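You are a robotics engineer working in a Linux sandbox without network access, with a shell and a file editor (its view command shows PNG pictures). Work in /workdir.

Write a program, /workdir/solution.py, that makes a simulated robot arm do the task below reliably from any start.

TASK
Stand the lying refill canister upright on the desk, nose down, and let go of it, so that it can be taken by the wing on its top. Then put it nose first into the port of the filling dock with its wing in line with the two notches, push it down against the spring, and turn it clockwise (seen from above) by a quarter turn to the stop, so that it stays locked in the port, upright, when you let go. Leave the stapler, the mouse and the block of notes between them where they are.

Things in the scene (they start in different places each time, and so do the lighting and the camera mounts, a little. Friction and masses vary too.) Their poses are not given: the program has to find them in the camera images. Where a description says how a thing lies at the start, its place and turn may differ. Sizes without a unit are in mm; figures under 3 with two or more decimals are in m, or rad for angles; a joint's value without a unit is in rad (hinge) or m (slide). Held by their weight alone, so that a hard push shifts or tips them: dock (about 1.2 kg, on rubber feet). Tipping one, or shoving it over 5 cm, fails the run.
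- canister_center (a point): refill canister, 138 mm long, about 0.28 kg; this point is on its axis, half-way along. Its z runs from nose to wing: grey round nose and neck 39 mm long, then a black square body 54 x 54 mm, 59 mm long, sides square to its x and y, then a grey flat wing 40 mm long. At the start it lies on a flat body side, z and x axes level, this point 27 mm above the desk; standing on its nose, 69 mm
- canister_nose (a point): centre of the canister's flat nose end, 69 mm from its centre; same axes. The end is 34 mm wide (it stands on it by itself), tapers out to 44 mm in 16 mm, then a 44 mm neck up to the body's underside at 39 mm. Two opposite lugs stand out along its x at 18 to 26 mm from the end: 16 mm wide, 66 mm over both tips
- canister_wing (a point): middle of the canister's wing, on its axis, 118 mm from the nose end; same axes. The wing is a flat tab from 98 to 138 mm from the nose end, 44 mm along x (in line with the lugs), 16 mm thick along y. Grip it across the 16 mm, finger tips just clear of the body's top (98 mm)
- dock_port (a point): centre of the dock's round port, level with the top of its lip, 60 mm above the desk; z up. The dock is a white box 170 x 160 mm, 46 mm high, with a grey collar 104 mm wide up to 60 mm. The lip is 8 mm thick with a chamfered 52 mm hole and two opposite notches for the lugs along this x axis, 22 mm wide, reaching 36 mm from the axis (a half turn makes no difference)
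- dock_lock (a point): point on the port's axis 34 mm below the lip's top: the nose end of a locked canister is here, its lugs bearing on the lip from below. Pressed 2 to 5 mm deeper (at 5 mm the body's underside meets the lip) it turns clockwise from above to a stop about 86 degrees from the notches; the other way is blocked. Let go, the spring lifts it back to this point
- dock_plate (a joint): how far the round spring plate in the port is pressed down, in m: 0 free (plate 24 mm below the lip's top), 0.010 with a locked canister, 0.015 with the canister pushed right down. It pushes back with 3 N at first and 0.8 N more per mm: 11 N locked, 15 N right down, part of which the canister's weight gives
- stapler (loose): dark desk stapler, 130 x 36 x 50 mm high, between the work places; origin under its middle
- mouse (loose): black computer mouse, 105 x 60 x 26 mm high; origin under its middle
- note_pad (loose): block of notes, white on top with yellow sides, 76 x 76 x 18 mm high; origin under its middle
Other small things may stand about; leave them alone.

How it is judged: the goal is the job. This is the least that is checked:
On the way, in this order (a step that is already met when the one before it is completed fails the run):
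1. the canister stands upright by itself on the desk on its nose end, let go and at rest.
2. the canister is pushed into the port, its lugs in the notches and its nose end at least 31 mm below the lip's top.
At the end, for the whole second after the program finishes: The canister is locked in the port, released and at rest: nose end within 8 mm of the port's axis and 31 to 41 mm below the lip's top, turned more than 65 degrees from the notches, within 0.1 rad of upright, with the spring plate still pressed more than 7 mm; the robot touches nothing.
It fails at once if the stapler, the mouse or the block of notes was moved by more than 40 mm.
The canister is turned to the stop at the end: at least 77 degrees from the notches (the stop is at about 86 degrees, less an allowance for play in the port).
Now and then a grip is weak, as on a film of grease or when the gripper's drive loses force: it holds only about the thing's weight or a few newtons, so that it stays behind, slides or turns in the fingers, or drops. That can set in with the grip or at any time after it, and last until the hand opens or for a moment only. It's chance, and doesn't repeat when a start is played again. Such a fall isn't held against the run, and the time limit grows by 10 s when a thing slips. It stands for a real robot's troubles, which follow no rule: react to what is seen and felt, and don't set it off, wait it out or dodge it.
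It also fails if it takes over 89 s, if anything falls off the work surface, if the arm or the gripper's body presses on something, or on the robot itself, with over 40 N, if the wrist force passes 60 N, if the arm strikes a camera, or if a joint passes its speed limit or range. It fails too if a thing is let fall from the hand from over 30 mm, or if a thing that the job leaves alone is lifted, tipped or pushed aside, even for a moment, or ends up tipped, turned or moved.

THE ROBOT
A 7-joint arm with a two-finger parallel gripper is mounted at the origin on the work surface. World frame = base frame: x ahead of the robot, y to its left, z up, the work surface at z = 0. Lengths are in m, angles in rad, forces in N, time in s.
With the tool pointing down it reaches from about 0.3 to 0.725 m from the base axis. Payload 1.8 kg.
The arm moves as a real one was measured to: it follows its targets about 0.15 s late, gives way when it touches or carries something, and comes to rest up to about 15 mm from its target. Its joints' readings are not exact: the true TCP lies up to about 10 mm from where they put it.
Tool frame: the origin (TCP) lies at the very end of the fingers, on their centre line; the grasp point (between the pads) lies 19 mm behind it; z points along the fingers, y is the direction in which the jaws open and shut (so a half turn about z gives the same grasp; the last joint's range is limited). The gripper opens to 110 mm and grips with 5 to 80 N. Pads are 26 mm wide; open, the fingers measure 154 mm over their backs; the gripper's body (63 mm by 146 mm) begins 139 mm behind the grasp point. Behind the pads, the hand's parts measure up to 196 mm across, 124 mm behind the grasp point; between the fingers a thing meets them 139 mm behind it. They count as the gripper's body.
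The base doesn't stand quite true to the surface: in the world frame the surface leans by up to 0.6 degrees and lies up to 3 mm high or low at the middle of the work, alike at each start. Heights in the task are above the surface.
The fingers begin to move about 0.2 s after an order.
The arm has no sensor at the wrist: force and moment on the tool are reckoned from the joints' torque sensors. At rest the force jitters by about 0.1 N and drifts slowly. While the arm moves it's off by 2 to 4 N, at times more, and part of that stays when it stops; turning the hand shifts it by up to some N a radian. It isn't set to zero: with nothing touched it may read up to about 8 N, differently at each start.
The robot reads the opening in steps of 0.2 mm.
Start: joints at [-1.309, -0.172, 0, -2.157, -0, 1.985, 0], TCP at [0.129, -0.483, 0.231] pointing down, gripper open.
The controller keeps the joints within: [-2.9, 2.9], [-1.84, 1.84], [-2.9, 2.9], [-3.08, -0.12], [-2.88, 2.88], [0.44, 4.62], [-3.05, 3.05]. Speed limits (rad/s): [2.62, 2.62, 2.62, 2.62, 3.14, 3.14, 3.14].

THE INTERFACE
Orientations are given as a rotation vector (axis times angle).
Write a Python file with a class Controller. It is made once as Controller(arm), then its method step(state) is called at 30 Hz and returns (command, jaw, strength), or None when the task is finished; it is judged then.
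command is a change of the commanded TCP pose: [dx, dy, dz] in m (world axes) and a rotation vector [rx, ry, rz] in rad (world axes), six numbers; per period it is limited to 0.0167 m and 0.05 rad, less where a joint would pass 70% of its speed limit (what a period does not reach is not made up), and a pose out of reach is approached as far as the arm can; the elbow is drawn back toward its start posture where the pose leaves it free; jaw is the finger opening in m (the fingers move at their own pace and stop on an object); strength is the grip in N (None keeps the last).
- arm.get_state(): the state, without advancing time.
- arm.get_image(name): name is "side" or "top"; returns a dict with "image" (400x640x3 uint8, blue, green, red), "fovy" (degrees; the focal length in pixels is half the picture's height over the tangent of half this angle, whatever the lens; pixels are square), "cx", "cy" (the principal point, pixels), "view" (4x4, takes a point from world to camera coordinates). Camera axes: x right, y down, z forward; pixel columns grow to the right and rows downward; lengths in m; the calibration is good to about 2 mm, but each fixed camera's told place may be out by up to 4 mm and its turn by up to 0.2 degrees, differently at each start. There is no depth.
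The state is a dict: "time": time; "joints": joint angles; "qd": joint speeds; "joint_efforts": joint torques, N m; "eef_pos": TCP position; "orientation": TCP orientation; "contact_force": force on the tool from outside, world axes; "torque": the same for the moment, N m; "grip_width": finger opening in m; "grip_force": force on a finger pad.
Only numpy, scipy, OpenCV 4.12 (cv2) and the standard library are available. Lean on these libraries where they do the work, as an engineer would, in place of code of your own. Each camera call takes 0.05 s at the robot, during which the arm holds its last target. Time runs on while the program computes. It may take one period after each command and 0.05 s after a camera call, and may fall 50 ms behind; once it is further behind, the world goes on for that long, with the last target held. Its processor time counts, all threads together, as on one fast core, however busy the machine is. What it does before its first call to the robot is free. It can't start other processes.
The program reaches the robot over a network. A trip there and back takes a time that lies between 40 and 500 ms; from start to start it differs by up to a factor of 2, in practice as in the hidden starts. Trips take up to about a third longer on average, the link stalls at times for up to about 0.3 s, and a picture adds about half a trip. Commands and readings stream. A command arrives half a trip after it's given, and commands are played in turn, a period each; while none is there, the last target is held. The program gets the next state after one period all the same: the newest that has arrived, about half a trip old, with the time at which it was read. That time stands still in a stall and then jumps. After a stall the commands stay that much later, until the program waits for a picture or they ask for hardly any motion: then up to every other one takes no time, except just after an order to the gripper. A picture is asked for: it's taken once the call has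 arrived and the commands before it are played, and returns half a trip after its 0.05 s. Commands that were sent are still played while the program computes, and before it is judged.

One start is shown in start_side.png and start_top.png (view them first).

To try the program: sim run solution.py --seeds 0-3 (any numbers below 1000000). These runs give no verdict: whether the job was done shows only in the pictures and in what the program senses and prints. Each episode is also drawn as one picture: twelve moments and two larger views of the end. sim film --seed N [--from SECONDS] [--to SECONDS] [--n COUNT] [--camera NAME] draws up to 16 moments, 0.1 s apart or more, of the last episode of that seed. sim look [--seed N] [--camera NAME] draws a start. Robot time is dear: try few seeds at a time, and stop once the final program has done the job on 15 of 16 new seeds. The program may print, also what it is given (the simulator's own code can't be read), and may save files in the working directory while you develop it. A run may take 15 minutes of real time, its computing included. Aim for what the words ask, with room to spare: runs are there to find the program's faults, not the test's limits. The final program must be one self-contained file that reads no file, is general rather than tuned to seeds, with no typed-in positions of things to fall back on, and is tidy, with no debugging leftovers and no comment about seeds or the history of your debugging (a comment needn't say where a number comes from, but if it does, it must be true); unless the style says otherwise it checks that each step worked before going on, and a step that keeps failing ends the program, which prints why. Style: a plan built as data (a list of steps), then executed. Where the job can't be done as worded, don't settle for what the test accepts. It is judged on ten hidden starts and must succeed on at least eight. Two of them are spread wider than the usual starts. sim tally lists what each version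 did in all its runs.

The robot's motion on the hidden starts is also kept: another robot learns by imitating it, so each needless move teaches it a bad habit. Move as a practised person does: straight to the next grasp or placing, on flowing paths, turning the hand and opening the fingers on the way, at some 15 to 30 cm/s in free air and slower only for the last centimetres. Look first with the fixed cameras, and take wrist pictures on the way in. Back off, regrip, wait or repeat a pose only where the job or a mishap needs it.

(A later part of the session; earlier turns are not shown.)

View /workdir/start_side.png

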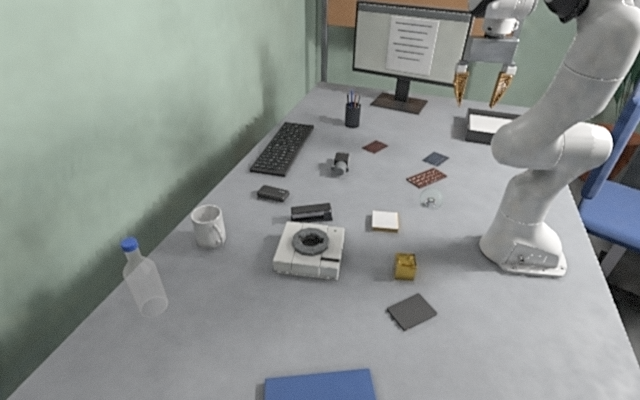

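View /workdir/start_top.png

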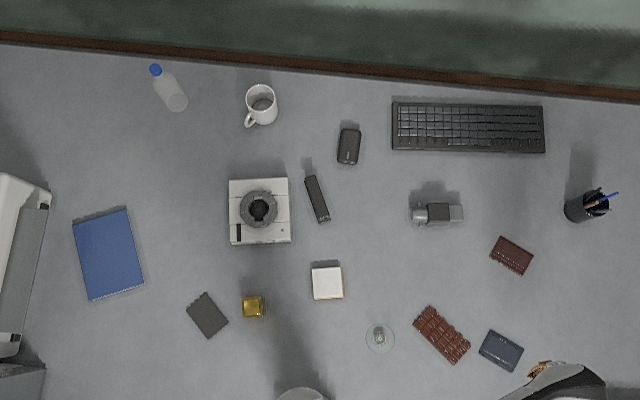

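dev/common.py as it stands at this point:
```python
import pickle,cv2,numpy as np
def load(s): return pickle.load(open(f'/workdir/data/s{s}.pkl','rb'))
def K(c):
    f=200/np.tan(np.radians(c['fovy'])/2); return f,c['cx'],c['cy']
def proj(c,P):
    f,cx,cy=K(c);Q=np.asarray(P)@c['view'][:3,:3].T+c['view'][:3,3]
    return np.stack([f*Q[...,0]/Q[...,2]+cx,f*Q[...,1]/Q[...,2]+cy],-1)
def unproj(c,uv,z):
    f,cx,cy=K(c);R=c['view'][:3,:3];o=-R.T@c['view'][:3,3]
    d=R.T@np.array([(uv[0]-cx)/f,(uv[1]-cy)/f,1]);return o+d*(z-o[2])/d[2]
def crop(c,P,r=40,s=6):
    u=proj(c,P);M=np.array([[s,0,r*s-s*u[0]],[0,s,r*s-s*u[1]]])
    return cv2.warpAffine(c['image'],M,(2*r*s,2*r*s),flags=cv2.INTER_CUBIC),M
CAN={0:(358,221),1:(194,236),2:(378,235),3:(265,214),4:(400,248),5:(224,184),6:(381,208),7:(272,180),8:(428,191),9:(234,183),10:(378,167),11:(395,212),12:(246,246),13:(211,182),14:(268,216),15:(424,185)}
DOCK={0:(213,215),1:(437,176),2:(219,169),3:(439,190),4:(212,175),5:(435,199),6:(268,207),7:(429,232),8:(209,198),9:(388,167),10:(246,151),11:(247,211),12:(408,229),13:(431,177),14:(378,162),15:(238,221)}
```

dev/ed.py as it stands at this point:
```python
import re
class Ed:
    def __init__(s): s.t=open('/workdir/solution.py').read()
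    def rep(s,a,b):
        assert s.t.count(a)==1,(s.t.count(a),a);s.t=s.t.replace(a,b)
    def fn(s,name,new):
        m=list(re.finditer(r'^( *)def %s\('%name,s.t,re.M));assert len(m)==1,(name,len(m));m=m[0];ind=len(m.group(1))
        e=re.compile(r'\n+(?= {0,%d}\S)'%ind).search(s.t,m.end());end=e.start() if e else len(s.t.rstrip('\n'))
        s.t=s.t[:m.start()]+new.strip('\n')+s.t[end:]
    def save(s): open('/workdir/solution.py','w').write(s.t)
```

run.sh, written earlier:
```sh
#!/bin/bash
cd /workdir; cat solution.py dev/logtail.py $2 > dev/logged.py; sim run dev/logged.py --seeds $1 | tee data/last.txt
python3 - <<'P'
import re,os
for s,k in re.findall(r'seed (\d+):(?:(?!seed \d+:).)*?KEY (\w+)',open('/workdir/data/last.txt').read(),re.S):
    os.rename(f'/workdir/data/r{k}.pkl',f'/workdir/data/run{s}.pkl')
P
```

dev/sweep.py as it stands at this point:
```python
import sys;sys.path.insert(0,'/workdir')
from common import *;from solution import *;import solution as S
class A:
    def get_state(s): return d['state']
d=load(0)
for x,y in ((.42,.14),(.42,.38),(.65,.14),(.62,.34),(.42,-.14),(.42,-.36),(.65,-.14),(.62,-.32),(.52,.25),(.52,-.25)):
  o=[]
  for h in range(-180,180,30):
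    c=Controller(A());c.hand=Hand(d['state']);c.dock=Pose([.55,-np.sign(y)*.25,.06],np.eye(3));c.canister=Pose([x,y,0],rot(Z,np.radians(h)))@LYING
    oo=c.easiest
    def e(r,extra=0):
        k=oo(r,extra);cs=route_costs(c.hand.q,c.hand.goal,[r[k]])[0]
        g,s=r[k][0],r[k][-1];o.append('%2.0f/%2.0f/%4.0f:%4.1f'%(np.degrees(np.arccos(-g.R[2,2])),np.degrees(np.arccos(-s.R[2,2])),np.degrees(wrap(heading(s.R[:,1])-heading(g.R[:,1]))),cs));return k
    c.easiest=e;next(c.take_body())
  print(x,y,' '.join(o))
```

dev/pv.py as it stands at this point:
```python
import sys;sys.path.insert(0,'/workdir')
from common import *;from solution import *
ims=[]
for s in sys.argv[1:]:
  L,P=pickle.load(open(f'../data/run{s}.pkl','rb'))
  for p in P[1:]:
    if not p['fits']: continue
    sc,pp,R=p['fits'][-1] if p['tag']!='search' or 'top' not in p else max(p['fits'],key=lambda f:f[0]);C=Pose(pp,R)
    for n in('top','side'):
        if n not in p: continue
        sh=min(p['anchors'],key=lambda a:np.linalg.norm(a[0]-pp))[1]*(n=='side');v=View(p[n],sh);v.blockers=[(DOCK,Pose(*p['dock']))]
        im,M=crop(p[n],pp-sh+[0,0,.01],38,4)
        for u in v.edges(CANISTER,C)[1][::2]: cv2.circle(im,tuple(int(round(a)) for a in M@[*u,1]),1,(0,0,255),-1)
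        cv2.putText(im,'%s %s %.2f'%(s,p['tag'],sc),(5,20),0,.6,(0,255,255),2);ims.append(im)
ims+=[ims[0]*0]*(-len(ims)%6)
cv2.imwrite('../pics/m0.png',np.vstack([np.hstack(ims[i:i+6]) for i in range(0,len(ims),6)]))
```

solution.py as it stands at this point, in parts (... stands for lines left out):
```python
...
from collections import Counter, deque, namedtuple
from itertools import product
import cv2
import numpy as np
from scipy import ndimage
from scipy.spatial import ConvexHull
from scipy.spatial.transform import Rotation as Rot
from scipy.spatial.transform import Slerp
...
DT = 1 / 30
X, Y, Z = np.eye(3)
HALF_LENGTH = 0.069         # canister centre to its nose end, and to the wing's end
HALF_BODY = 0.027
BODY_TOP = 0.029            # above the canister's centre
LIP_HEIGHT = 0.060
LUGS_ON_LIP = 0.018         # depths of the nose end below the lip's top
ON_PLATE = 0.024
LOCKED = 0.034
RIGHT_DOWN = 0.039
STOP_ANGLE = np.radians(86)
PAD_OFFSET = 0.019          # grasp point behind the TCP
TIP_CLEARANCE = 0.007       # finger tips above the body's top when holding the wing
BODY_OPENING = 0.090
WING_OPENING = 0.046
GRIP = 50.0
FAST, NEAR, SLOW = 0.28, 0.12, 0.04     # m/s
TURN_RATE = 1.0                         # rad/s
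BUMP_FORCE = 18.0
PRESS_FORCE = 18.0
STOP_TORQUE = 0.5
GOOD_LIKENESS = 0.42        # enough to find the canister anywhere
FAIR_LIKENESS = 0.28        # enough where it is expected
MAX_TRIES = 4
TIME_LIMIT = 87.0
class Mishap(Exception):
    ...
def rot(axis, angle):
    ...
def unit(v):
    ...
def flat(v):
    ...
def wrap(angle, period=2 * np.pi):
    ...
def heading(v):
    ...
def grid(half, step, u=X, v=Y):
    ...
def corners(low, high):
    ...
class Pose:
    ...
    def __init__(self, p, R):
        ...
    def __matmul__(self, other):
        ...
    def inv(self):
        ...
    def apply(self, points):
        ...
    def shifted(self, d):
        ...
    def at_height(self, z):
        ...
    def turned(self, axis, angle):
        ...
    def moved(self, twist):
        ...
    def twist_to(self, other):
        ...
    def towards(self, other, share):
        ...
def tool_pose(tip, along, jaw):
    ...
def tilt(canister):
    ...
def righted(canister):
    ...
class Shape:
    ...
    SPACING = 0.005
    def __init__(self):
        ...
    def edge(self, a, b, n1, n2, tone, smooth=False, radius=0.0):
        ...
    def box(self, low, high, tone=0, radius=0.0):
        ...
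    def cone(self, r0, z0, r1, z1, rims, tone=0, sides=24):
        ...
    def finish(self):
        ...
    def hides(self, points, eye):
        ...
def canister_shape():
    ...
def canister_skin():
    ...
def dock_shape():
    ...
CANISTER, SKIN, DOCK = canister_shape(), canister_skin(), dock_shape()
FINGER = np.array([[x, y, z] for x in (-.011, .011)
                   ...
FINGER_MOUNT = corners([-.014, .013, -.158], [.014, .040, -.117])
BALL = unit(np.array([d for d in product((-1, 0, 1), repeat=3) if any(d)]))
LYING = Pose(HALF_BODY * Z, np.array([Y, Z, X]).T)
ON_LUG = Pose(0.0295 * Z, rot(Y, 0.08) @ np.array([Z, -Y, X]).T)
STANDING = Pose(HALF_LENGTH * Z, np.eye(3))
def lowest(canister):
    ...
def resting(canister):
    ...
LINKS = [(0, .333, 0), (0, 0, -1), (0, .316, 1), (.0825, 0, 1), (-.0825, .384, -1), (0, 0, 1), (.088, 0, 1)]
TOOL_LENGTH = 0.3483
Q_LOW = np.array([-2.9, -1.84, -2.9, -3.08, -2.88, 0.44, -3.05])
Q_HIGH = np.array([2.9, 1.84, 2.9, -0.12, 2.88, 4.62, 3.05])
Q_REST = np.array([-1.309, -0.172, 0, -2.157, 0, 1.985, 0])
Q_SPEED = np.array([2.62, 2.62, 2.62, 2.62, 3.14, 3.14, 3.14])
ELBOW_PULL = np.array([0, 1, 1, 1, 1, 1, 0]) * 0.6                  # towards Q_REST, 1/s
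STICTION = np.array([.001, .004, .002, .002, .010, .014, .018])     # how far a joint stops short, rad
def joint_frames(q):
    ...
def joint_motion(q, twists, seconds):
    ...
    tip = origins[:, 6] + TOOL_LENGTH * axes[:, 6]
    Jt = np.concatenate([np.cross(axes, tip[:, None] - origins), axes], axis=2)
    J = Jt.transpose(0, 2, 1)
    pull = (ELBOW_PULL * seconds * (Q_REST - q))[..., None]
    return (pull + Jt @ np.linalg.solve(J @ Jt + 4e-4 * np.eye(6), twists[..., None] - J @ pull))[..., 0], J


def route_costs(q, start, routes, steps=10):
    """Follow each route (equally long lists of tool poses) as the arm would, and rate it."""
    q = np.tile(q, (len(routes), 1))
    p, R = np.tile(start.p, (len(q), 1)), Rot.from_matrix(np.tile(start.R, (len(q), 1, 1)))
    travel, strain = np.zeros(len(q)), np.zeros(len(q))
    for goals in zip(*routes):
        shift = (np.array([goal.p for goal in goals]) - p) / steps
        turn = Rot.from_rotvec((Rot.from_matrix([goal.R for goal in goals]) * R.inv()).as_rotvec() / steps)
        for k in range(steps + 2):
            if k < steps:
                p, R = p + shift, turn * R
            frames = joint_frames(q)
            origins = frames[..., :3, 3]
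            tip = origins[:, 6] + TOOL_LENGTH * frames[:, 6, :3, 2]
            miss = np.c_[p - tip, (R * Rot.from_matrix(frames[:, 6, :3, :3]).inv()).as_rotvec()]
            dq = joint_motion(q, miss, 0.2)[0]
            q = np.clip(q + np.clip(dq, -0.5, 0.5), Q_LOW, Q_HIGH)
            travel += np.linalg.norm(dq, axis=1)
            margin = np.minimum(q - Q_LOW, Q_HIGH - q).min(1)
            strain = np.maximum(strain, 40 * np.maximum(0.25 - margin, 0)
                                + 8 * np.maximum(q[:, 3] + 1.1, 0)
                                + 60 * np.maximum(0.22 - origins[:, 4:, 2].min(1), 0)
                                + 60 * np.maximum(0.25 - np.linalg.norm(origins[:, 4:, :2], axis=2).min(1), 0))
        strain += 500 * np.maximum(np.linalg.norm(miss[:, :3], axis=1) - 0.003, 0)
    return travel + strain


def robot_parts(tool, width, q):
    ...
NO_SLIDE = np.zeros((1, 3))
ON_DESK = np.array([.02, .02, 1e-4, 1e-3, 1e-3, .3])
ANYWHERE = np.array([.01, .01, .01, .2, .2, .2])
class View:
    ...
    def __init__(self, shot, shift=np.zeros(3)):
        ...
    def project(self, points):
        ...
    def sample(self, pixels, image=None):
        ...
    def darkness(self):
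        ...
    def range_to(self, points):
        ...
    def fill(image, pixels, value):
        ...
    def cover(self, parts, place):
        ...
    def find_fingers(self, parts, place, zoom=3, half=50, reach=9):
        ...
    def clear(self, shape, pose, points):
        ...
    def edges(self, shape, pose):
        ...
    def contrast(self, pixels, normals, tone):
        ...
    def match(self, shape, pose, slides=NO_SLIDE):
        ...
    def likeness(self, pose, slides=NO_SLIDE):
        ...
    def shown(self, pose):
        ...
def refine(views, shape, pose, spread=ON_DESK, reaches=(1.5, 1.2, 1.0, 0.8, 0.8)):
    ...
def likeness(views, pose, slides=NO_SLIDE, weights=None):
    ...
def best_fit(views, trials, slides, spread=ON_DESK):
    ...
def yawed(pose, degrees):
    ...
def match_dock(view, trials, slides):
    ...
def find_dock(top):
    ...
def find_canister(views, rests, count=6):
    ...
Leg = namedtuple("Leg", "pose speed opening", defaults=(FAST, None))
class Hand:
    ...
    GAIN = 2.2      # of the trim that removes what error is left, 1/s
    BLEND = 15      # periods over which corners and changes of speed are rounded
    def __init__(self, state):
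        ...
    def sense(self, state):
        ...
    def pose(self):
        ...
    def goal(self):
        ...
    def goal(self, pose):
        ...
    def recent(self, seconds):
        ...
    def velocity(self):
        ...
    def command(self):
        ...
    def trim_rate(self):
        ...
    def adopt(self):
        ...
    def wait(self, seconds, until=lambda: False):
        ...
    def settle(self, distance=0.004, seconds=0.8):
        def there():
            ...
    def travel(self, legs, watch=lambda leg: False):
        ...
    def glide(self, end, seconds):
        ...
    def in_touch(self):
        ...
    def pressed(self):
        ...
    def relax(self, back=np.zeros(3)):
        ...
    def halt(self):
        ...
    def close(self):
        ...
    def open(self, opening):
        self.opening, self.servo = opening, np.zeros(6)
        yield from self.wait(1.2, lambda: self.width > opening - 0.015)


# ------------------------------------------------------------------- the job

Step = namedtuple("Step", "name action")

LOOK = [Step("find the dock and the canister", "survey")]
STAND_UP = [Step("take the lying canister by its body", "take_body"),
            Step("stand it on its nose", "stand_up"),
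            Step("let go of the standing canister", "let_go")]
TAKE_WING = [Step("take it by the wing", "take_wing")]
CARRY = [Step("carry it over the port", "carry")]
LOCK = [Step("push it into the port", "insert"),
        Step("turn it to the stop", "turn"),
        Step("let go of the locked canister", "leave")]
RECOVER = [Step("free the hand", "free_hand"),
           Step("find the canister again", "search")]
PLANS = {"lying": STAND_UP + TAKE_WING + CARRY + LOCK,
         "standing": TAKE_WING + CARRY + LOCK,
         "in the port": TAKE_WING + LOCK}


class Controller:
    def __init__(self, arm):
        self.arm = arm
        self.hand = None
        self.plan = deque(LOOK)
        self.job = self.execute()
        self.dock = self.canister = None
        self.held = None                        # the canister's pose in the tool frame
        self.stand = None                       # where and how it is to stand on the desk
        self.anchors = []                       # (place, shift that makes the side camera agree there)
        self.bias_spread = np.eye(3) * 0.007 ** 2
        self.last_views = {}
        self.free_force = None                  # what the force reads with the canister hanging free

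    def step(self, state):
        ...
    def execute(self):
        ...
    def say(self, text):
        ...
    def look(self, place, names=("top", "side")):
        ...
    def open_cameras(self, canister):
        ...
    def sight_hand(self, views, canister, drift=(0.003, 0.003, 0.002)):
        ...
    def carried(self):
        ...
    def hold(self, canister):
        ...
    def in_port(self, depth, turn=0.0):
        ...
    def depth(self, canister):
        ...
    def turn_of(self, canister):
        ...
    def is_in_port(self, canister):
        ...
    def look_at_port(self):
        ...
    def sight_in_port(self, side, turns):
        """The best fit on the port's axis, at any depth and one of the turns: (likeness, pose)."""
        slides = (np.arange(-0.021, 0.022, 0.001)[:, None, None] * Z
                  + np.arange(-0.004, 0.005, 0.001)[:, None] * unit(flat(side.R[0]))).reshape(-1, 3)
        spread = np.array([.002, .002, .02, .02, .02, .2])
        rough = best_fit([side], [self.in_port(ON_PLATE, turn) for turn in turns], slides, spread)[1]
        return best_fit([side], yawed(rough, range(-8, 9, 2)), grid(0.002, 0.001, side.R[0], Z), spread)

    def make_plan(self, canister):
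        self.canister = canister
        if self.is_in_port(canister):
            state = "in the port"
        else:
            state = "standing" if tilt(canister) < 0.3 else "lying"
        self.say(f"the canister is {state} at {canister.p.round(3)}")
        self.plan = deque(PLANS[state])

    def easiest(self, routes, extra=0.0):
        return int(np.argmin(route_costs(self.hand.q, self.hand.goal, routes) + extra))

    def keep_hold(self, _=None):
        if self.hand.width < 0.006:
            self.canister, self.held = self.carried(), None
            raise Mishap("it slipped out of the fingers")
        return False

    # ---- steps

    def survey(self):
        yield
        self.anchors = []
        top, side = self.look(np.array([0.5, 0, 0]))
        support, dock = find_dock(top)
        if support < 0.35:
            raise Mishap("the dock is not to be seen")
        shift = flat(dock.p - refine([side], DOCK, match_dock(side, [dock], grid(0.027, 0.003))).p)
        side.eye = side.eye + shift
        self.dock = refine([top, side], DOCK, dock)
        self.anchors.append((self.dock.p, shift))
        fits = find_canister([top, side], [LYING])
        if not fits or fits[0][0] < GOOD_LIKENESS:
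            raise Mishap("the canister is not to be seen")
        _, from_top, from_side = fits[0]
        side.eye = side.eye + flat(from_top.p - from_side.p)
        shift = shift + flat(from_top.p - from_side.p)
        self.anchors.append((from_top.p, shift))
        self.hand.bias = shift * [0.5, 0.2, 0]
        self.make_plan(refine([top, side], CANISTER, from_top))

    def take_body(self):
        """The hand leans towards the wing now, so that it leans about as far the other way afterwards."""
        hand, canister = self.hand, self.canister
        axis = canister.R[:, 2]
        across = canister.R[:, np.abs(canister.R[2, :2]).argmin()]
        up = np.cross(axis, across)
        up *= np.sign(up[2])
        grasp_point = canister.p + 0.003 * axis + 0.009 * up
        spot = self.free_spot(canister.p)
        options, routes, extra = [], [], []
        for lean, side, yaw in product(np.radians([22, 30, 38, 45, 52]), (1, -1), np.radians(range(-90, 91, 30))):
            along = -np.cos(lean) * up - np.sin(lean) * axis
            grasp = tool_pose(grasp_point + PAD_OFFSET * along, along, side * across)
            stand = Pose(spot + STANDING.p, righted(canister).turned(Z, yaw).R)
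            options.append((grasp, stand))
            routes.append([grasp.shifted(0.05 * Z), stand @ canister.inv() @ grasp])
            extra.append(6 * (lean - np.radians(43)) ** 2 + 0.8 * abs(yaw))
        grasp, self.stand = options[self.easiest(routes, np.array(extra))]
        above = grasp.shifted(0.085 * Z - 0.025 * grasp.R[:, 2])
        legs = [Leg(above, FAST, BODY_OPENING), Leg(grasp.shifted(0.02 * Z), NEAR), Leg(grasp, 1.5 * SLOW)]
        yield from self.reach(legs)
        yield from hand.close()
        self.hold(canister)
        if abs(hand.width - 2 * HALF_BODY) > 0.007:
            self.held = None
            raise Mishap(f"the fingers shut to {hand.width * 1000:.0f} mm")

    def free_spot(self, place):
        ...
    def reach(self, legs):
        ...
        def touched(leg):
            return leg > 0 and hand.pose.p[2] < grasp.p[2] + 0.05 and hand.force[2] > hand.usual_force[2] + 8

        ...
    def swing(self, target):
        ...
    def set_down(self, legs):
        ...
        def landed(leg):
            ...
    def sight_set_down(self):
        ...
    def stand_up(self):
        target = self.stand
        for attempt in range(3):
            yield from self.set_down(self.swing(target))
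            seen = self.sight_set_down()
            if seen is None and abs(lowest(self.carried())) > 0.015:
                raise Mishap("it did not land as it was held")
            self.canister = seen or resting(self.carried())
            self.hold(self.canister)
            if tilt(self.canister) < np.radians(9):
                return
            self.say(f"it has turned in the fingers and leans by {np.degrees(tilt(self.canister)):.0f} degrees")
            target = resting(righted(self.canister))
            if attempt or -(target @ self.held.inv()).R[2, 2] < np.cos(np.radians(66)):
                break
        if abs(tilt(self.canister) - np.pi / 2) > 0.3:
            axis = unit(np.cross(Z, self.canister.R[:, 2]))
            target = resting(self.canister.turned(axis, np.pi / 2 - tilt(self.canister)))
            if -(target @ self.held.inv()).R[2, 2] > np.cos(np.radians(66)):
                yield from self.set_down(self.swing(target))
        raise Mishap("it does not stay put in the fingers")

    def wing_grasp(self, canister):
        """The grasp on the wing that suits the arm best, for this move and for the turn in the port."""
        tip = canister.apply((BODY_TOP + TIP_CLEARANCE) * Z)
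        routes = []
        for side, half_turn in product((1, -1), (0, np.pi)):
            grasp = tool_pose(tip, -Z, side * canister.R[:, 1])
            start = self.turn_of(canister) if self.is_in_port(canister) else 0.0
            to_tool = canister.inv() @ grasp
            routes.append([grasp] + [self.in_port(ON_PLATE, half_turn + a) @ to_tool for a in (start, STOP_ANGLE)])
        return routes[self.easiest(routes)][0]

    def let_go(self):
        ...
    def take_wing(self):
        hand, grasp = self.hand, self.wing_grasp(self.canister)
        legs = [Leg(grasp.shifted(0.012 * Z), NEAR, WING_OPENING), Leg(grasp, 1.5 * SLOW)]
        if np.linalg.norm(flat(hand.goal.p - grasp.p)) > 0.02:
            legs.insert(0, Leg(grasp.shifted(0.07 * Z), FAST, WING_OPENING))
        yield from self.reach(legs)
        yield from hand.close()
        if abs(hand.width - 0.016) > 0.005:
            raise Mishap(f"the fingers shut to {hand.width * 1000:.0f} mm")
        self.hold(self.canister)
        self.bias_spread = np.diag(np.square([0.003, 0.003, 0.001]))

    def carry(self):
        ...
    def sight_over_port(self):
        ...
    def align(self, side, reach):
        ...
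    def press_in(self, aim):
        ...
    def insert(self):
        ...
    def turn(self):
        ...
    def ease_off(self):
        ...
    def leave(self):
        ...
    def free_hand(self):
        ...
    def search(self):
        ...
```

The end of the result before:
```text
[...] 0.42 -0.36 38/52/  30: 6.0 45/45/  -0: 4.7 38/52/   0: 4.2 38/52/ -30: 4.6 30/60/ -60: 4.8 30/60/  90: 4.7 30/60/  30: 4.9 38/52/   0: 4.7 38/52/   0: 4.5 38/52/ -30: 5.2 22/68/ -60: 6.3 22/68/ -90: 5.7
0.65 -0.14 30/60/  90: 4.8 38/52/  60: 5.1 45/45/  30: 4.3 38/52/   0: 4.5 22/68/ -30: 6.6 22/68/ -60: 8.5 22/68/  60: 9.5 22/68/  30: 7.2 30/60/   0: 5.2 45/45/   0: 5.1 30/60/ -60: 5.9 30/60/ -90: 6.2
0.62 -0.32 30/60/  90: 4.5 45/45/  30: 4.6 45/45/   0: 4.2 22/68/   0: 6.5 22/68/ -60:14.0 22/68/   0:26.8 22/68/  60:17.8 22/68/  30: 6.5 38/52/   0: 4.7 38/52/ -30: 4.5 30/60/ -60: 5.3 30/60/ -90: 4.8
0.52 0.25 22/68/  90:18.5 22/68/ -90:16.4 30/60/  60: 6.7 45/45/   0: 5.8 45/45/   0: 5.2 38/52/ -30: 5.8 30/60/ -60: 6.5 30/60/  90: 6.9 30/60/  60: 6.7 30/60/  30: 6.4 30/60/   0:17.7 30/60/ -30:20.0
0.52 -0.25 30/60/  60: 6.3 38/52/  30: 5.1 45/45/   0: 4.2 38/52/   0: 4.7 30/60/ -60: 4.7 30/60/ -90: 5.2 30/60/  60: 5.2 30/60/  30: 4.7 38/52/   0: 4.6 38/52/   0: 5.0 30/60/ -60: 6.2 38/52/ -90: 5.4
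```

```bash
cd /workdir/dev; python3 - <<'E'
import sys;sys.path.insert(0,'/workdir')
from common import *;import solution as S;from solution import *
np.set_printoptions(precision=2,suppress=True,linewidth=200)
d=load(0);jf=S.joint_motion
for x,y,h in ((.42,.38,180),(.52,.25,150),(.62,.34,30),(.62,.34,180)):
    c=Controller(None);c.hand=Hand(d['state']);c.dock=Pose([.55,-np.sign(y)*.25,.06],np.eye(3));c.canister=Pose([x,y,0],rot(Z,np.radians(h)))@LYING
    oo=c.easiest
    def e(r,extra=0):
        k=oo(r,extra);Q=[]
        def spy(q,*a): Q.append(q[0]);return jf(q,*a)
        S.joint_motion=spy;print(x,y,h,route_costs(c.hand.q,c.hand.goal,[r[k]]));S.joint_motion=jf
        for q in Q[3::4]: o=joint_frames(q[None])[0,4:,:3,3];print('   ',q,'z %.2f r %.2f'%(o[:,2].min(),np.linalg.norm(o[:,:2],axis=1).min()))
        return k
    c.easiest=e;next(c.take_body())
E
```

```text
0.42 0.38 180 [27.03]
    [-1.03 -0.98  0.12 -2.95  0.2   2.11 -0.12] z 0.50 r 0.17
    [-0.   -1.18  0.93 -3.08  0.8   2.32  0.47] z 0.41 r 0.18
    [-0.77 -0.56  1.75 -2.52  0.37  2.89  0.74] z 0.34 r 0.38
    [-1.2  -0.21  1.94 -2.36  0.46  2.6   0.68] z 0.40 r 0.42
    [-1.74 -0.56  2.08 -2.06  1.18  1.84  0.41] z 0.35 r 0.50
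    [-2.08 -0.81  2.2  -1.96  1.47  1.39  0.5 ] z 0.24 r 0.53
0.52 0.25 150 [19.96]
    [-1.05 -0.79  0.19 -2.84  0.18  2.21  0.09] z 0.51 r 0.22
    [-0.39 -0.71  0.83 -2.92  0.46  2.59  0.74] z 0.41 r 0.24
    [-1.23 -0.47  1.86 -2.39 -0.1   2.72  1.33] z 0.36 r 0.41
    [-1.69 -0.29  2.14 -2.23  0.42  2.48  0.83] z 0.41 r 0.45
    [-2.15 -0.67  2.17 -1.85  1.07  1.7   0.45] z 0.36 r 0.55
    [-2.52 -0.97  2.29 -1.58  1.34  1.22  0.49] z 0.24 r 0.61
0.62 0.34 30 [49.28]
    [-0.98 -0.5   0.29 -2.56  0.06  1.97  0.02] z 0.52 r 0.30
    [-0.51  0.19  0.74 -2.06 -0.12  1.93  0.35] z 0.45 r 0.48
    [ 0.48  1.31  0.4  -0.33 -0.4   1.16 -0.  ] z 0.37 r 0.71
    [ 0.23  0.52  0.31 -1.7  -0.2   2.28  0.1 ] z 0.41 r 0.58
    [ 0.49  0.35 -0.07 -2.38 -0.34  3.46  0.26] z 0.28 r 0.42
    [ 0.65  0.79 -0.17 -2.37 -0.05  4.34  0.13] z 0.12 r 0.36
0.62 0.34 180 [22.56]
    [-0.97 -0.84  0.18 -2.88  0.26  2.23 -0.03] z 0.50 r 0.20
    [-0.35 -0.45  0.84 -2.86  0.51  2.95  0.43] z 0.38 r 0.27
    [-1.67 -0.56  2.23 -2.23 -0.17  3.12  0.93] z 0.31 r 0.46
    [-2.15 -0.42  2.67 -2.04  0.41  2.75  0.69] z 0.36 r 0.51
    [-2.21 -0.61  2.44 -1.8   1.16  2.15  0.66] z 0.37 r 0.57
    [-2.27 -0.79  2.3  -1.81  1.61  1.76  0.85] z 0.28 r 0.56
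```

```bash
cd /workdir/dev; python3 - <<'E'
from ed import Ed
e=Ed()
e.rep('''def route_costs(q, start, routes, steps=10):''','''def sweep(start, end):
    """Poses from start to end in a line, bowed outwards if that would pass close to the base."""
    middle = flat(start.p + end.p) / 2
    shortfall = min(0.47, np.linalg.norm(flat(start.p)), np.linalg.norm(flat(end.p)) + 0.05) - np.linalg.norm(middle)
    bow = max(shortfall, 0) * unit(middle)
    return [start.towards(end, s).shifted(4 * s * (1 - s) * bow) for s in (0.25, 0.5, 0.75)] + [end]


def route_costs(q, start, routes, steps=4):''')
e.rep('''        for k in range(steps + 2):
''','''        seconds = np.maximum(np.linalg.norm(shift, axis=1) / FAST, turn.magnitude() / TURN_RATE)[:, None]
        for k in range(steps + 1):
''')
e.rep("joint_motion(q, miss, 0.2)[0]","joint_motion(q, miss, seconds * (k < steps))[0]")
e.rep("500 * np.maximum(np.linalg.norm(miss[:, :3], axis=1) - 0.003, 0)","500 * np.maximum(np.linalg.norm(miss[:, :3], axis=1) - 0.012, 0)")
e.fn('make_plan','''
    def make_plan(self, canister):
        self.canister = canister
        if self.is_in_port(canister):
            state = "in the port"
        elif tilt(canister) < 0.3:
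            state, self.stand = "standing", canister
        else:
            state = "lying" if self.choose_body_grasp() else "lying awkwardly"
        self.say(f"the canister is {state} at {canister.p.round(3)}")
        self.plan = deque(PLANS[state])

    def choose_body_grasp(self):
        """Choose the grasp on the lying canister and where to set it down; False if it cannot be stood up from there.

        The hand leans towards the wing, so that it leans about as far the other way once the canister stands.
        """
        canister = self.canister
        axis = canister.R[:, 2]
        across = canister.R[:, np.abs(canister.R[2, :2]).argmin()]
        up = np.cross(axis, across)
        up *= np.sign(up[2])
        clear_of_dock = np.linalg.norm(flat(canister.p - self.dock.p)) > 0.15
        spot = flat(canister.p if clear_of_dock or self.stand is None else self.stand.p)
        upright, lying = Pose(spot + STANDING.p, righted(canister).R), resting(Pose(spot, canister.R))
        stands = list(zip(range(-120, 121, 30), yawed(upright, range(-120, 121, 30))))
        tangent = wrap(heading(spot) + np.pi / 2 - heading(axis), np.pi)
        options, routes, extra = [], [], []
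        for lean, side in product((-12, 22, 30, 38, 45, 52), (1, -1)):
            along = -np.cos(np.radians(lean)) * up - np.sin(np.radians(lean)) * axis
            grasp = tool_pose(canister.p + 0.003 * axis + 0.009 * up + PAD_OFFSET * along, along, side * across)
            way_in = sweep(self.hand.goal, self.above(grasp)) + [grasp]
            to_tool = canister.inv() @ grasp
            for yaw, target in stands if lean > 0 else [(0, lying.turned(Z, tangent))]:
                options.append((grasp, target))
                routes.append(way_in + [canister.towards(target, s) @ to_tool for s in (0.33, 0.67, 1)])
                extra.append(0.002 * (lean - 43) ** 2 + 0.014 * abs(yaw) + (3 + 9 * (abs(tangent) < 0.4)) * (lean < 0))
        self.grasp, self.target = options[self.easiest(routes, np.array(extra))]
        self.stand = upright
        return tilt(self.target) < 0.3

    @staticmethod
    def above(grasp):
        return grasp.shifted(0.085 * Z - 0.02 * grasp.R[:, 2])
''')
e.fn('take_body','''
    def take_body(self):
        hand, grasp = self.hand, self.grasp
        legs = [Leg(pose, FAST, BODY_OPENING) for pose in sweep(hand.goal, self.above(grasp))]
        yield from self.reach(legs + [Leg(grasp.shifted(0.018 * Z), NEAR), Leg(grasp, 1.5 * SLOW)])
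        yield from hand.close()
        if abs(hand.width - 2 * HALF_BODY) > 0.007:
            raise Mishap(f"the fingers shut to {hand.width * 1000:.0f} mm")
        self.hold(self.canister)
''')
e.fn('free_spot','''
    def lay_round(self):
        """Lay the canister down again, turned so that the hand can lean over it."""
        yield from self.set_down(self.swing(self.target))
        seen = self.sight_set_down()
        self.canister, self.held = seen or resting(self.carried()), None
        if seen is None:
            raise Mishap("it did not land as it was held")
        yield from self.hand.open(BODY_OPENING)
        self.hand.adopt()
        self.make_plan(seen)
''')
e.rep("        target = self.stand\n        for attempt","        target = self.target\n        for attempt")
e.rep('''STAND_UP = [Step("take the lying canister by its body", "take_body"),
            Step("stand it on its nose", "stand_up"),''','''TAKE_BODY = [Step("take the lying canister by its body", "take_body")]
LAY_ROUND = [Step("lay it the other way", "lay_round")]
STAND_UP = [Step("stand it on its nose", "stand_up"),''')
e.rep('''PLANS = {"lying": STAND_UP''','''PLANS = {"lying awkwardly": TAKE_BODY + LAY_ROUND,
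         "lying": TAKE_BODY + STAND_UP''')
e.rep('''        self.stand = None                       # where and how it is to stand on the desk
''','''        self.grasp = self.target = None         # the grasp on its body, and the pose it is set down in
        self.stand = None                       # a free place for it to stand on the desk
''')
e.rep("            legs.insert(0, Leg(grasp.shifted(0.07 * Z), FAST, WING_OPENING))","            legs[:0] = [Leg(pose, FAST, WING_OPENING) for pose in sweep(hand.goal, grasp.shifted(0.07 * Z))]")
e.rep("return leg > 0 and hand.pose.p[2]","return leg >= len(legs) - 2 and hand.pose.p[2]")
e.rep("        return routes[self.easiest(routes)][0]\n\n    def let_go","        return routes[self.easiest(routes)][0]\n\n    def let_go")
e.rep("def route_costs(q, start, routes, steps=4)","def route_costs(q, start, routes, steps)")
e.rep('''    def easiest(self, routes, extra=0.0):
        return int(np.argmin(route_costs(self.hand.q, self.hand.goal, routes) + extra))''','''    def easiest(self, routes, extra=0.0, steps=8):
        return int(np.argmin(route_costs(self.hand.q, self.hand.goal, routes, steps) + extra))''')
e.rep("self.easiest(routes, np.array(extra))","self.easiest(routes, np.array(extra), steps=4)")
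e.save()
E
cat > sweep.py <<'E'
import sys,time;sys.path.insert(0,'/workdir')
from common import *;from solution import *;import solution as S
d=load(0)
for x,y in ((.42,.14),(.42,.38),(.65,.14),(.62,.34),(.42,-.14),(.42,-.36),(.65,-.14),(.62,-.32),(.52,.25),(.58,.28),(.36,.2)):
  o=[]
  for h in range(-180,180,30):
    c=Controller(None);c.hand=Hand(d['state']);c.dock=Pose([.55,-np.sign(y)*.25,.06],np.eye(3));c.canister=Pose([x,y,0],rot(Z,np.radians(h)))@LYING
    oo=c.easiest
    def e(r,extra=0,steps=0):
        k=oo(r,extra,steps);cs=route_costs(c.hand.q,c.hand.goal,[r[k]],12)[0]
        g,s=r[k][4],r[k][-1];o.append('%2.0f/%2.0f/%4.0f:%4.1f'%(np.degrees(np.arccos(-g.R[2,2])),np.degrees(np.arccos(-s.R[2,2])),np.degrees(wrap(heading(s.R[:,1])-heading(g.R[:,1]))),cs));return k
    c.easiest=e;t=time.process_time();c.choose_body_grasp()
  print(x,y,' '.join(o))
print(time.process_time()-t)
E
python3 sweep.py
```

```text
0.42 0.14 12/12/ -72: 2.7 12/12/  78: 3.0 30/60/   0: 8.0 45/45/   0: 5.8 45/45/  -0: 5.0 38/52/ -30: 5.0 38/52/ -60: 5.3 38/52/  90: 5.4 38/52/  30: 5.8 38/52/   0: 5.7 38/52/   0: 6.3 22/68/   0: 7.8
0.42 0.38 38/52/ -60: 7.0 22/68/ -90: 7.9 22/68/  60: 7.4 45/45/ 120: 5.1 45/45/  -0: 5.3 45/45/   0: 5.3 30/60/ -30: 5.8 30/60/ -60: 6.5 30/60/  60: 6.6 30/60/  30: 6.2 22/68/   0: 8.5 45/45/   0: 6.8
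0.65 0.14 30/60/ -90: 6.8 30/60/  90: 5.7 38/52/  60: 5.5 45/45/   0: 4.8 38/52/  -0: 5.4 22/68/ -30: 7.5 12/12/ -78: 4.0 12/12/  72: 3.8 22/68/  30: 7.5 30/60/   0: 5.5 52/38/ -30: 6.4 45/45/ -60: 7.4
0.62 0.34 30/60/ -90: 6.6 30/60/ 120: 5.5 30/60/  60: 6.0 45/45/  30: 5.2 45/45/  -0: 5.1 22/68/ -30: 9.0 12/12/ -61: 4.3 12/12/  89: 4.7 12/12/  59: 4.0 22/68/   0: 9.1 22/68/ -30: 8.5 45/45/ -60: 6.4
0.42 -0.14 12/12/  72: 2.3 45/45/  30: 6.7 45/45/   0: 5.2 45/45/   0: 4.7 38/52/ -30: 4.7 38/52/ -60: 5.0 38/52/  60: 5.1 38/52/  30: 5.1 38/52/   0: 5.1 45/45/   0: 5.6 22/68/ -30: 7.4 12/12/ -78: 2.2
0.42 -0.36 45/45/ 120: 5.3 45/45/  -0: 5.0 38/52/   0: 4.4 38/52/ -30: 4.8 30/60/ -60: 5.0 30/60/  90: 5.0 30/60/  30: 5.1 38/52/   0: 4.9 38/52/   0: 4.7 45/45/ -30: 5.8 22/68/ -60: 7.0 22/68/-120: 5.5
0.65 -0.14 30/60/-120: 4.7 30/60/  60: 5.2 45/45/  30: 4.5 38/52/   0: 4.7 22/68/ -30: 6.8 12/12/ -72: 3.4 12/12/  78: 3.4 22/68/  30: 7.3 30/60/   0: 5.3 45/45/   0: 5.2 30/60/ -60: 5.7 30/60/ -90: 6.1
0.62 -0.32 30/60/  90: 4.8 45/45/  30: 4.9 45/45/   0: 4.4 22/68/   0: 6.7 12/12/ -57: 2.9 12/12/ -87: 3.3 12/12/  63: 2.8 22/68/  30: 7.3 38/52/   0: 4.8 38/52/ -30: 4.7 30/60/ -60: 5.4 30/60/ 120: 4.3
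0.52 0.25 30/60/ 120: 7.0 22/68/  90: 6.7 30/60/  60: 6.6 45/45/   0: 5.7 45/45/  -0: 4.8 38/52/ -30: 5.3 30/60/ -60: 5.9 30/60/  90: 6.9 30/60/  60: 6.0 30/60/  30: 5.5 52/38/   0: 6.6 45/45/ -30: 6.7
0.58 0.28 22/68/ -60: 7.4 30/60/  90: 5.6 30/60/  60: 6.1 45/45/  30: 5.1 45/45/  -0: 4.9 30/60/ -30: 5.8 22/68/ -60: 7.8 22/68/  90: 9.5 22/68/  30: 8.2 30/60/  30: 5.9 30/60/   0: 7.1 45/45/ -30: 6.8
0.36 0.2 12/12/ -61: 2.8 12/12/  89: 3.3 12/12/  59: 3.1 38/52/   0: 7.3 45/45/  -0: 5.5 45/45/ -30: 5.1 45/45/ -30: 5.7 38/52/ -90: 5.5 38/52/  60: 5.7 38/52/   0: 6.1 38/52/   0: 6.8 22/68/   0: 8.6
0.09572220600000136
```

```bash
cd /workdir/dev; python3 - <<'E'
from ed import Ed
e=Ed()
e.rep("        upright, lying = Pose(spot + STANDING.p, righted(canister).R), resting(Pose(spot, canister.R))\n","        upright = Pose(spot + STANDING.p, righted(canister).R)\n        lying = resting(Pose(spot + 0.035 * unit(flat(spot - self.dock.p)), canister.R))\n")
e.save()
E
cat > dk.py <<'E'
import sys;sys.path.insert(0,'/workdir')
from common import *;from solution import *
for s in sys.argv[1:]:
  L,P=pickle.load(open(f'../data/run{s}.pkl','rb'))
  D=Pose(*P[1]['dock']);sh=P[1]['anchors'][0][1];p=P[-1]
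  v=View(p['side'],sh);v.blockers=[(CANISTER,D.shifted(.035*Z))];d=refine([v],DOCK,match_dock(v,yawed(D,range(-40,13,2)),grid(.015,.002)))
  T=[l for l in L if l['tag'] in('turn','leave')];I=[l for l in L if l['tag']=='insert'];t0=T[0]['torque'][2] if T else 0
  n=[l['nose'] for l in I if l['nose'][2]<-.016]
  print(s,'dock moved',(D.twist_to(d)[:2]*1e3).round(1),np.degrees(D.twist_to(d)[5]).round(1),'peakT %.2f'%max([l['torque'][2]-t0 for l in T]+[0]),'midT %.2f'%max([l['torque'][2]-t0 for l in T if l['turn'] and l['turn']<1.2]+[0]),'maxturn %.1f'%np.degrees(max([l['turn'] or 0 for l in T]+[0])),'nose@16',(n[0][:2]*1e3).round(1) if n else '','bottom',(I[-1]['nose']*1e3).round(1) if I else '', 'Flat',(I[-1]['contact_force']-I[0]['contact_force']).round(1) if I else '','dock',D.p[:2].round(2))
E
./run.sh 0-5 | grep -v 'done:\|drawn';python3 pv.py 0 1 2 4 5;python3 dk.py 0 1 2 3 4 5
```

View /workdir/pics/m0.png

```text
seed 0: ran (27.4 s, 1.21 s of it while the program computed)
  peaks (forces smoothed over 0.04 s; joint_speed as a share of its limit): {'wrist_N': 20.53, 'joint_speed': 0.65}
  printed:
      0.3 s  the canister is lying at [ 0.498 -0.096  0.027]
          hand True [ 2.5 -2.   0. ] -> [-1.4  6.2 -1.1]
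          down 0.64 ['top', 'side'] (array([-5.2, -1.7,  1.6]), np.float64(1.1))
          hand True [-1.4  6.2 -1.1] -> [-3.7  5.7  3.4]
          hand True [-3.7  5.7  3.4] -> [-4.1  6.7  3.4]
          align [-4.1  6.7  3.4] -> [-4.8  4.9  3.4] score 0.50 held [-5.7  0.  38. ]
          port 0.26 depth 18.5 turn -3.4 felt 17.7 dock [0.5144 0.2883 0.06  ]
     18.5 s  it is caught on the lip by its lugs
          align [-4.8  4.9  3.4] -> [-2.5  2.7  3.4] score 0.24 held [-5.8  0.  38.3]
          port 0.36 depth 38.7 turn -1.4 felt 37.3 dock [0.5144 0.2883 0.06  ]
     23.9 s  turned by 88 degrees
          port 0.61 depth 36.7 turn 83.1  dock [0.5144 0.2883 0.06  ]
     26.0 s  seen 37 mm deep, turned by 83 degrees
     26.0 s  the canister is locked in the port
    KEY 00ef824b
seed 1: ran (45.04 s, 2.67 s of it while the program computed)
  peaks (forces smoothed over 0.04 s; joint_speed as a share of its limit): {'wrist_N': 20.98, 'joint_speed': 0.68}
  printed:
      0.3 s  the canister is lying at [0.47  0.367 0.027]
          hand True [-1.4  0.9  0. ] -> [-4.4  3.6 -3.1]
          down 0.39 ['top', 'side'] (array([-3.6, 12.7,  0.8]), np.float64(18.1))
      9.7 s  it has turned in the fingers and leans by 18 degrees
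          hand True [-4.4  3.6 -3.1] -> [-9.7  6.  -5.4]
          down 0.75 ['side'] (array([ 6. , -7.8, -9.2]), np.float64(13.1))
     11.0 s  it has turned in the fingers and leans by 13 degrees
     14.0 s  could not stand it on its nose: it does not stay put in the fingers
     18.5 s  the canister is lying at [0.467 0.385 0.027]
          hand True [-9.7  6.  -5.4] -> [-12.6  14.2   7.7]
          down 0.76 ['top', 'side'] (array([ 4. , -1.7, -5.2]), np.float64(0.9))
          hand True [-12.6  14.2   7.7] -> [-12.5  13.7   8. ]
          hand True [-12.5  13.7   8. ] -> [-15.   37.8   6.3]
          align [-15.   37.8   6.3] -> [-7.6 16.4  6.3] score 0.51 held [ 4.3  0.  40.3]
          port 0.68 depth 38.8 turn 8.1 felt 43.0 dock [ 0.6047 -0.2981  0.06  ]
     41.8 s  turned by 89 degrees
          port 0.42 depth 32.0 turn 91.7  dock [ 0.6047 -0.2981  0.06  ]
     43.6 s  seen 32 mm deep, turned by 92 degrees
     43.6 s  the canister is locked in the port
    KEY 02d1dc60
seed 2: ran (25.21 s, 1.02 s of it while the program computed)
  peaks (forces smoothed over 0.04 s; joint_speed as a share of its limit): {'wrist_N': 20.65, 'joint_speed': 0.52}
  printed:
      0.3 s  the canister is lying at [ 0.465 -0.147  0.027]
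          hand True [ 0.1 -2.5  0. ] -> [6.1 0.1 1.1]
          down 0.62 ['top', 'side'] (array([ 0.9,  2.8, -2.9]), np.float64(0.2))
          hand True [6.1 0.1 1.1] -> [ 2.6 -0.1  0.6]
          hand True [ 2.6 -0.1  0.6] -> [-3.1  1.6  0.4]
          align [-3.1  1.6  0.4] -> [-3.5  4.8  0.4] score 0.53 held [-3.4  0.  33.8]
          port 0.48 depth 39.8 turn 2.0 felt 35.5 dock [0.6355 0.2819 0.06  ]
     22.2 s  turned by 88 degrees
          port 0.58 depth 33.7 turn 86.7  dock [0.6355 0.2819 0.06  ]
     23.8 s  seen 34 mm deep, turned by 87 degrees
     23.8 s  the canister is locked in the port
    KEY 00461812
seed 3: ran (25.78 s, 1.08 s of it while the program computed)
  peaks (forces smoothed over 0.04 s; joint_speed as a share of its limit): {'wrist_N': 20.07, 'joint_speed': 0.55}
  printed:
      0.3 s  the canister is lying at [0.489 0.182 0.027]
          hand True [ 0.4 -1.4 -0. ] -> [-6.1 -3.2 -1.1]
          down 0.83 ['top'] (array([ 0.4, -5.9,  3.4]), np.float64(1.4))
          hand True [-6.1 -3.2 -1.1] -> [-6.7 -3.7  0.7]
          hand True [-6.7 -3.7  0.7] -> [-2.3  1.7  0.4]
          align [-2.3  1.7  0.4] -> [-3.8  6.2  0.4] score 0.60 held [-8.3 -0.  39. ]
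          port 0.56 depth 43.9 turn -7.2 felt 40.3 dock [ 0.5651 -0.285   0.06  ]
     22.8 s  turned by 87 degrees
          port 0.38 depth 35.1 turn 83.1  dock [ 0.5651 -0.285   0.06  ]
     24.4 s  seen 35 mm deep, turned by 83 degrees
     24.4 s  the canister is locked in the port
    KEY 01a03078
seed 4: ran (26.32 s, 1.36 s of it while the program computed)
  peaks (forces smoothed over 0.04 s; joint_speed as a share of its limit): {'wrist_N': 20.27, 'joint_speed': 0.52}
  printed:
      0.3 s  the canister is lying at [ 0.445 -0.198  0.027]
          hand True [-2.4 -2.9  0. ] -> [-9.4  4.  -1.8]
          down 0.84 ['top'] (array([-2.7, -5.1,  9.3]), np.float64(3.3))
          hand True [-9.4  4.  -1.8] -> [-9.3  4.   1.6]
          hand True [-9.3  4.   1.6] -> [-12.1   0.2   1.7]
          align [-12.1   0.2   1.7] -> [-14.8   3.6   1.7] score 0.33 held [-6.8 -0.  38.2]
          port 0.30 depth 37.8 turn -2.2 felt 34.9 dock [0.5973 0.3275 0.06  ]
     23.2 s  turned by 87 degrees
          port 0.59 depth 37.3 turn 82.6  dock [0.5973 0.3275 0.06  ]
     24.9 s  seen 37 mm deep, turned by 83 degrees
     24.9 s  the canister is locked in the port
    KEY 00ed4070
seed 5: ran (28.26 s, 1.06 s of it while the program computed)
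  peaks (forces smoothed over 0.04 s; joint_speed as a share of its limit): {'wrist_N': 20.33, 'joint_speed': 0.59}
  printed:
      0.3 s  the canister is lying at [0.596 0.277 0.027]
          hand True [-0.1 -0.3  0. ] -> [-0.8 -0.8  2.1]
          down 0.69 ['top', 'side'] (array([-0.3, -0.9,  0.8]), np.float64(1.2))
          hand True [-0.8 -0.8  2.1] -> [-5.7  0.3 -0.9]
          hand True [-5.7  0.3 -0.9] -> [-6.6  4.2 -1.2]
          align [-6.6  4.2 -1.2] -> [-5.6  2.5 -1.2] score 0.61 held [-2.3 -0.  40. ]
          port 0.61 depth 39.3 turn -0.1 felt 42.8 dock [ 0.5393 -0.296   0.06  ]
     25.2 s  turned by 94 degrees
          port 0.32 depth 36.8 turn 83.9  dock [ 0.5438 -0.2956  0.06  ]
     26.8 s  seen 37 mm deep, turned by 84 degrees
     26.8 s  the canister is locked in the port
    KEY 01652094
6 run
0 dock moved [ 0.2 -0.4] -0.2 peakT 0.96 midT 0.27 maxturn 89.5 nose@16 [2.5 0.3] bottom [  0.3  -1.1 -37.3] Flat [-2.  -2.6 20.4] dock [0.51 0.29]
1 dock moved [ 0.9 -3.6] -4.0 peakT 1.21 midT 0.18 maxturn 91.8 nose@16 [-1.4  1.3] bottom [ -2.2  -0.5 -42.9] Flat [-1.2  0.4 21.1] dock [ 0.6 -0.3]
2 dock moved [0.3 0. ] -1.9 peakT 0.97 midT 0.11 maxturn 90.0 nose@16 [-2.1 -0.7] bottom [ -2.4  -0.5 -35.3] Flat [-5.4 -0.3 20.3] dock [0.64 0.28]
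3 dock moved [1.7 0.3] -2.4 peakT 0.97 midT 0.27 maxturn 89.1 nose@16 [-2.6  1.2] bottom [ -0.6   1.5 -40.2] Flat [-3.   0.4 21. ] dock [ 0.57 -0.28]
4 dock moved [0.3 0.1] -1.0 peakT 1.06 midT 0.37 maxturn 88.9 nose@16 [-1.2  0.3] bottom [ -1.1   0.1 -34.8] Flat [-2.4 -0.5 22.7] dock [0.6  0.33]
5 dock moved [4.5 0.4] -9.6 peakT 0.36 midT 0.36 maxturn 96.9 nose@16 [ 0.1 -3.8] bottom [  0.8  -6.1 -42.7] Flat [-0.5 -2.9 19.9] dock [ 0.54 -0.3 ]
```

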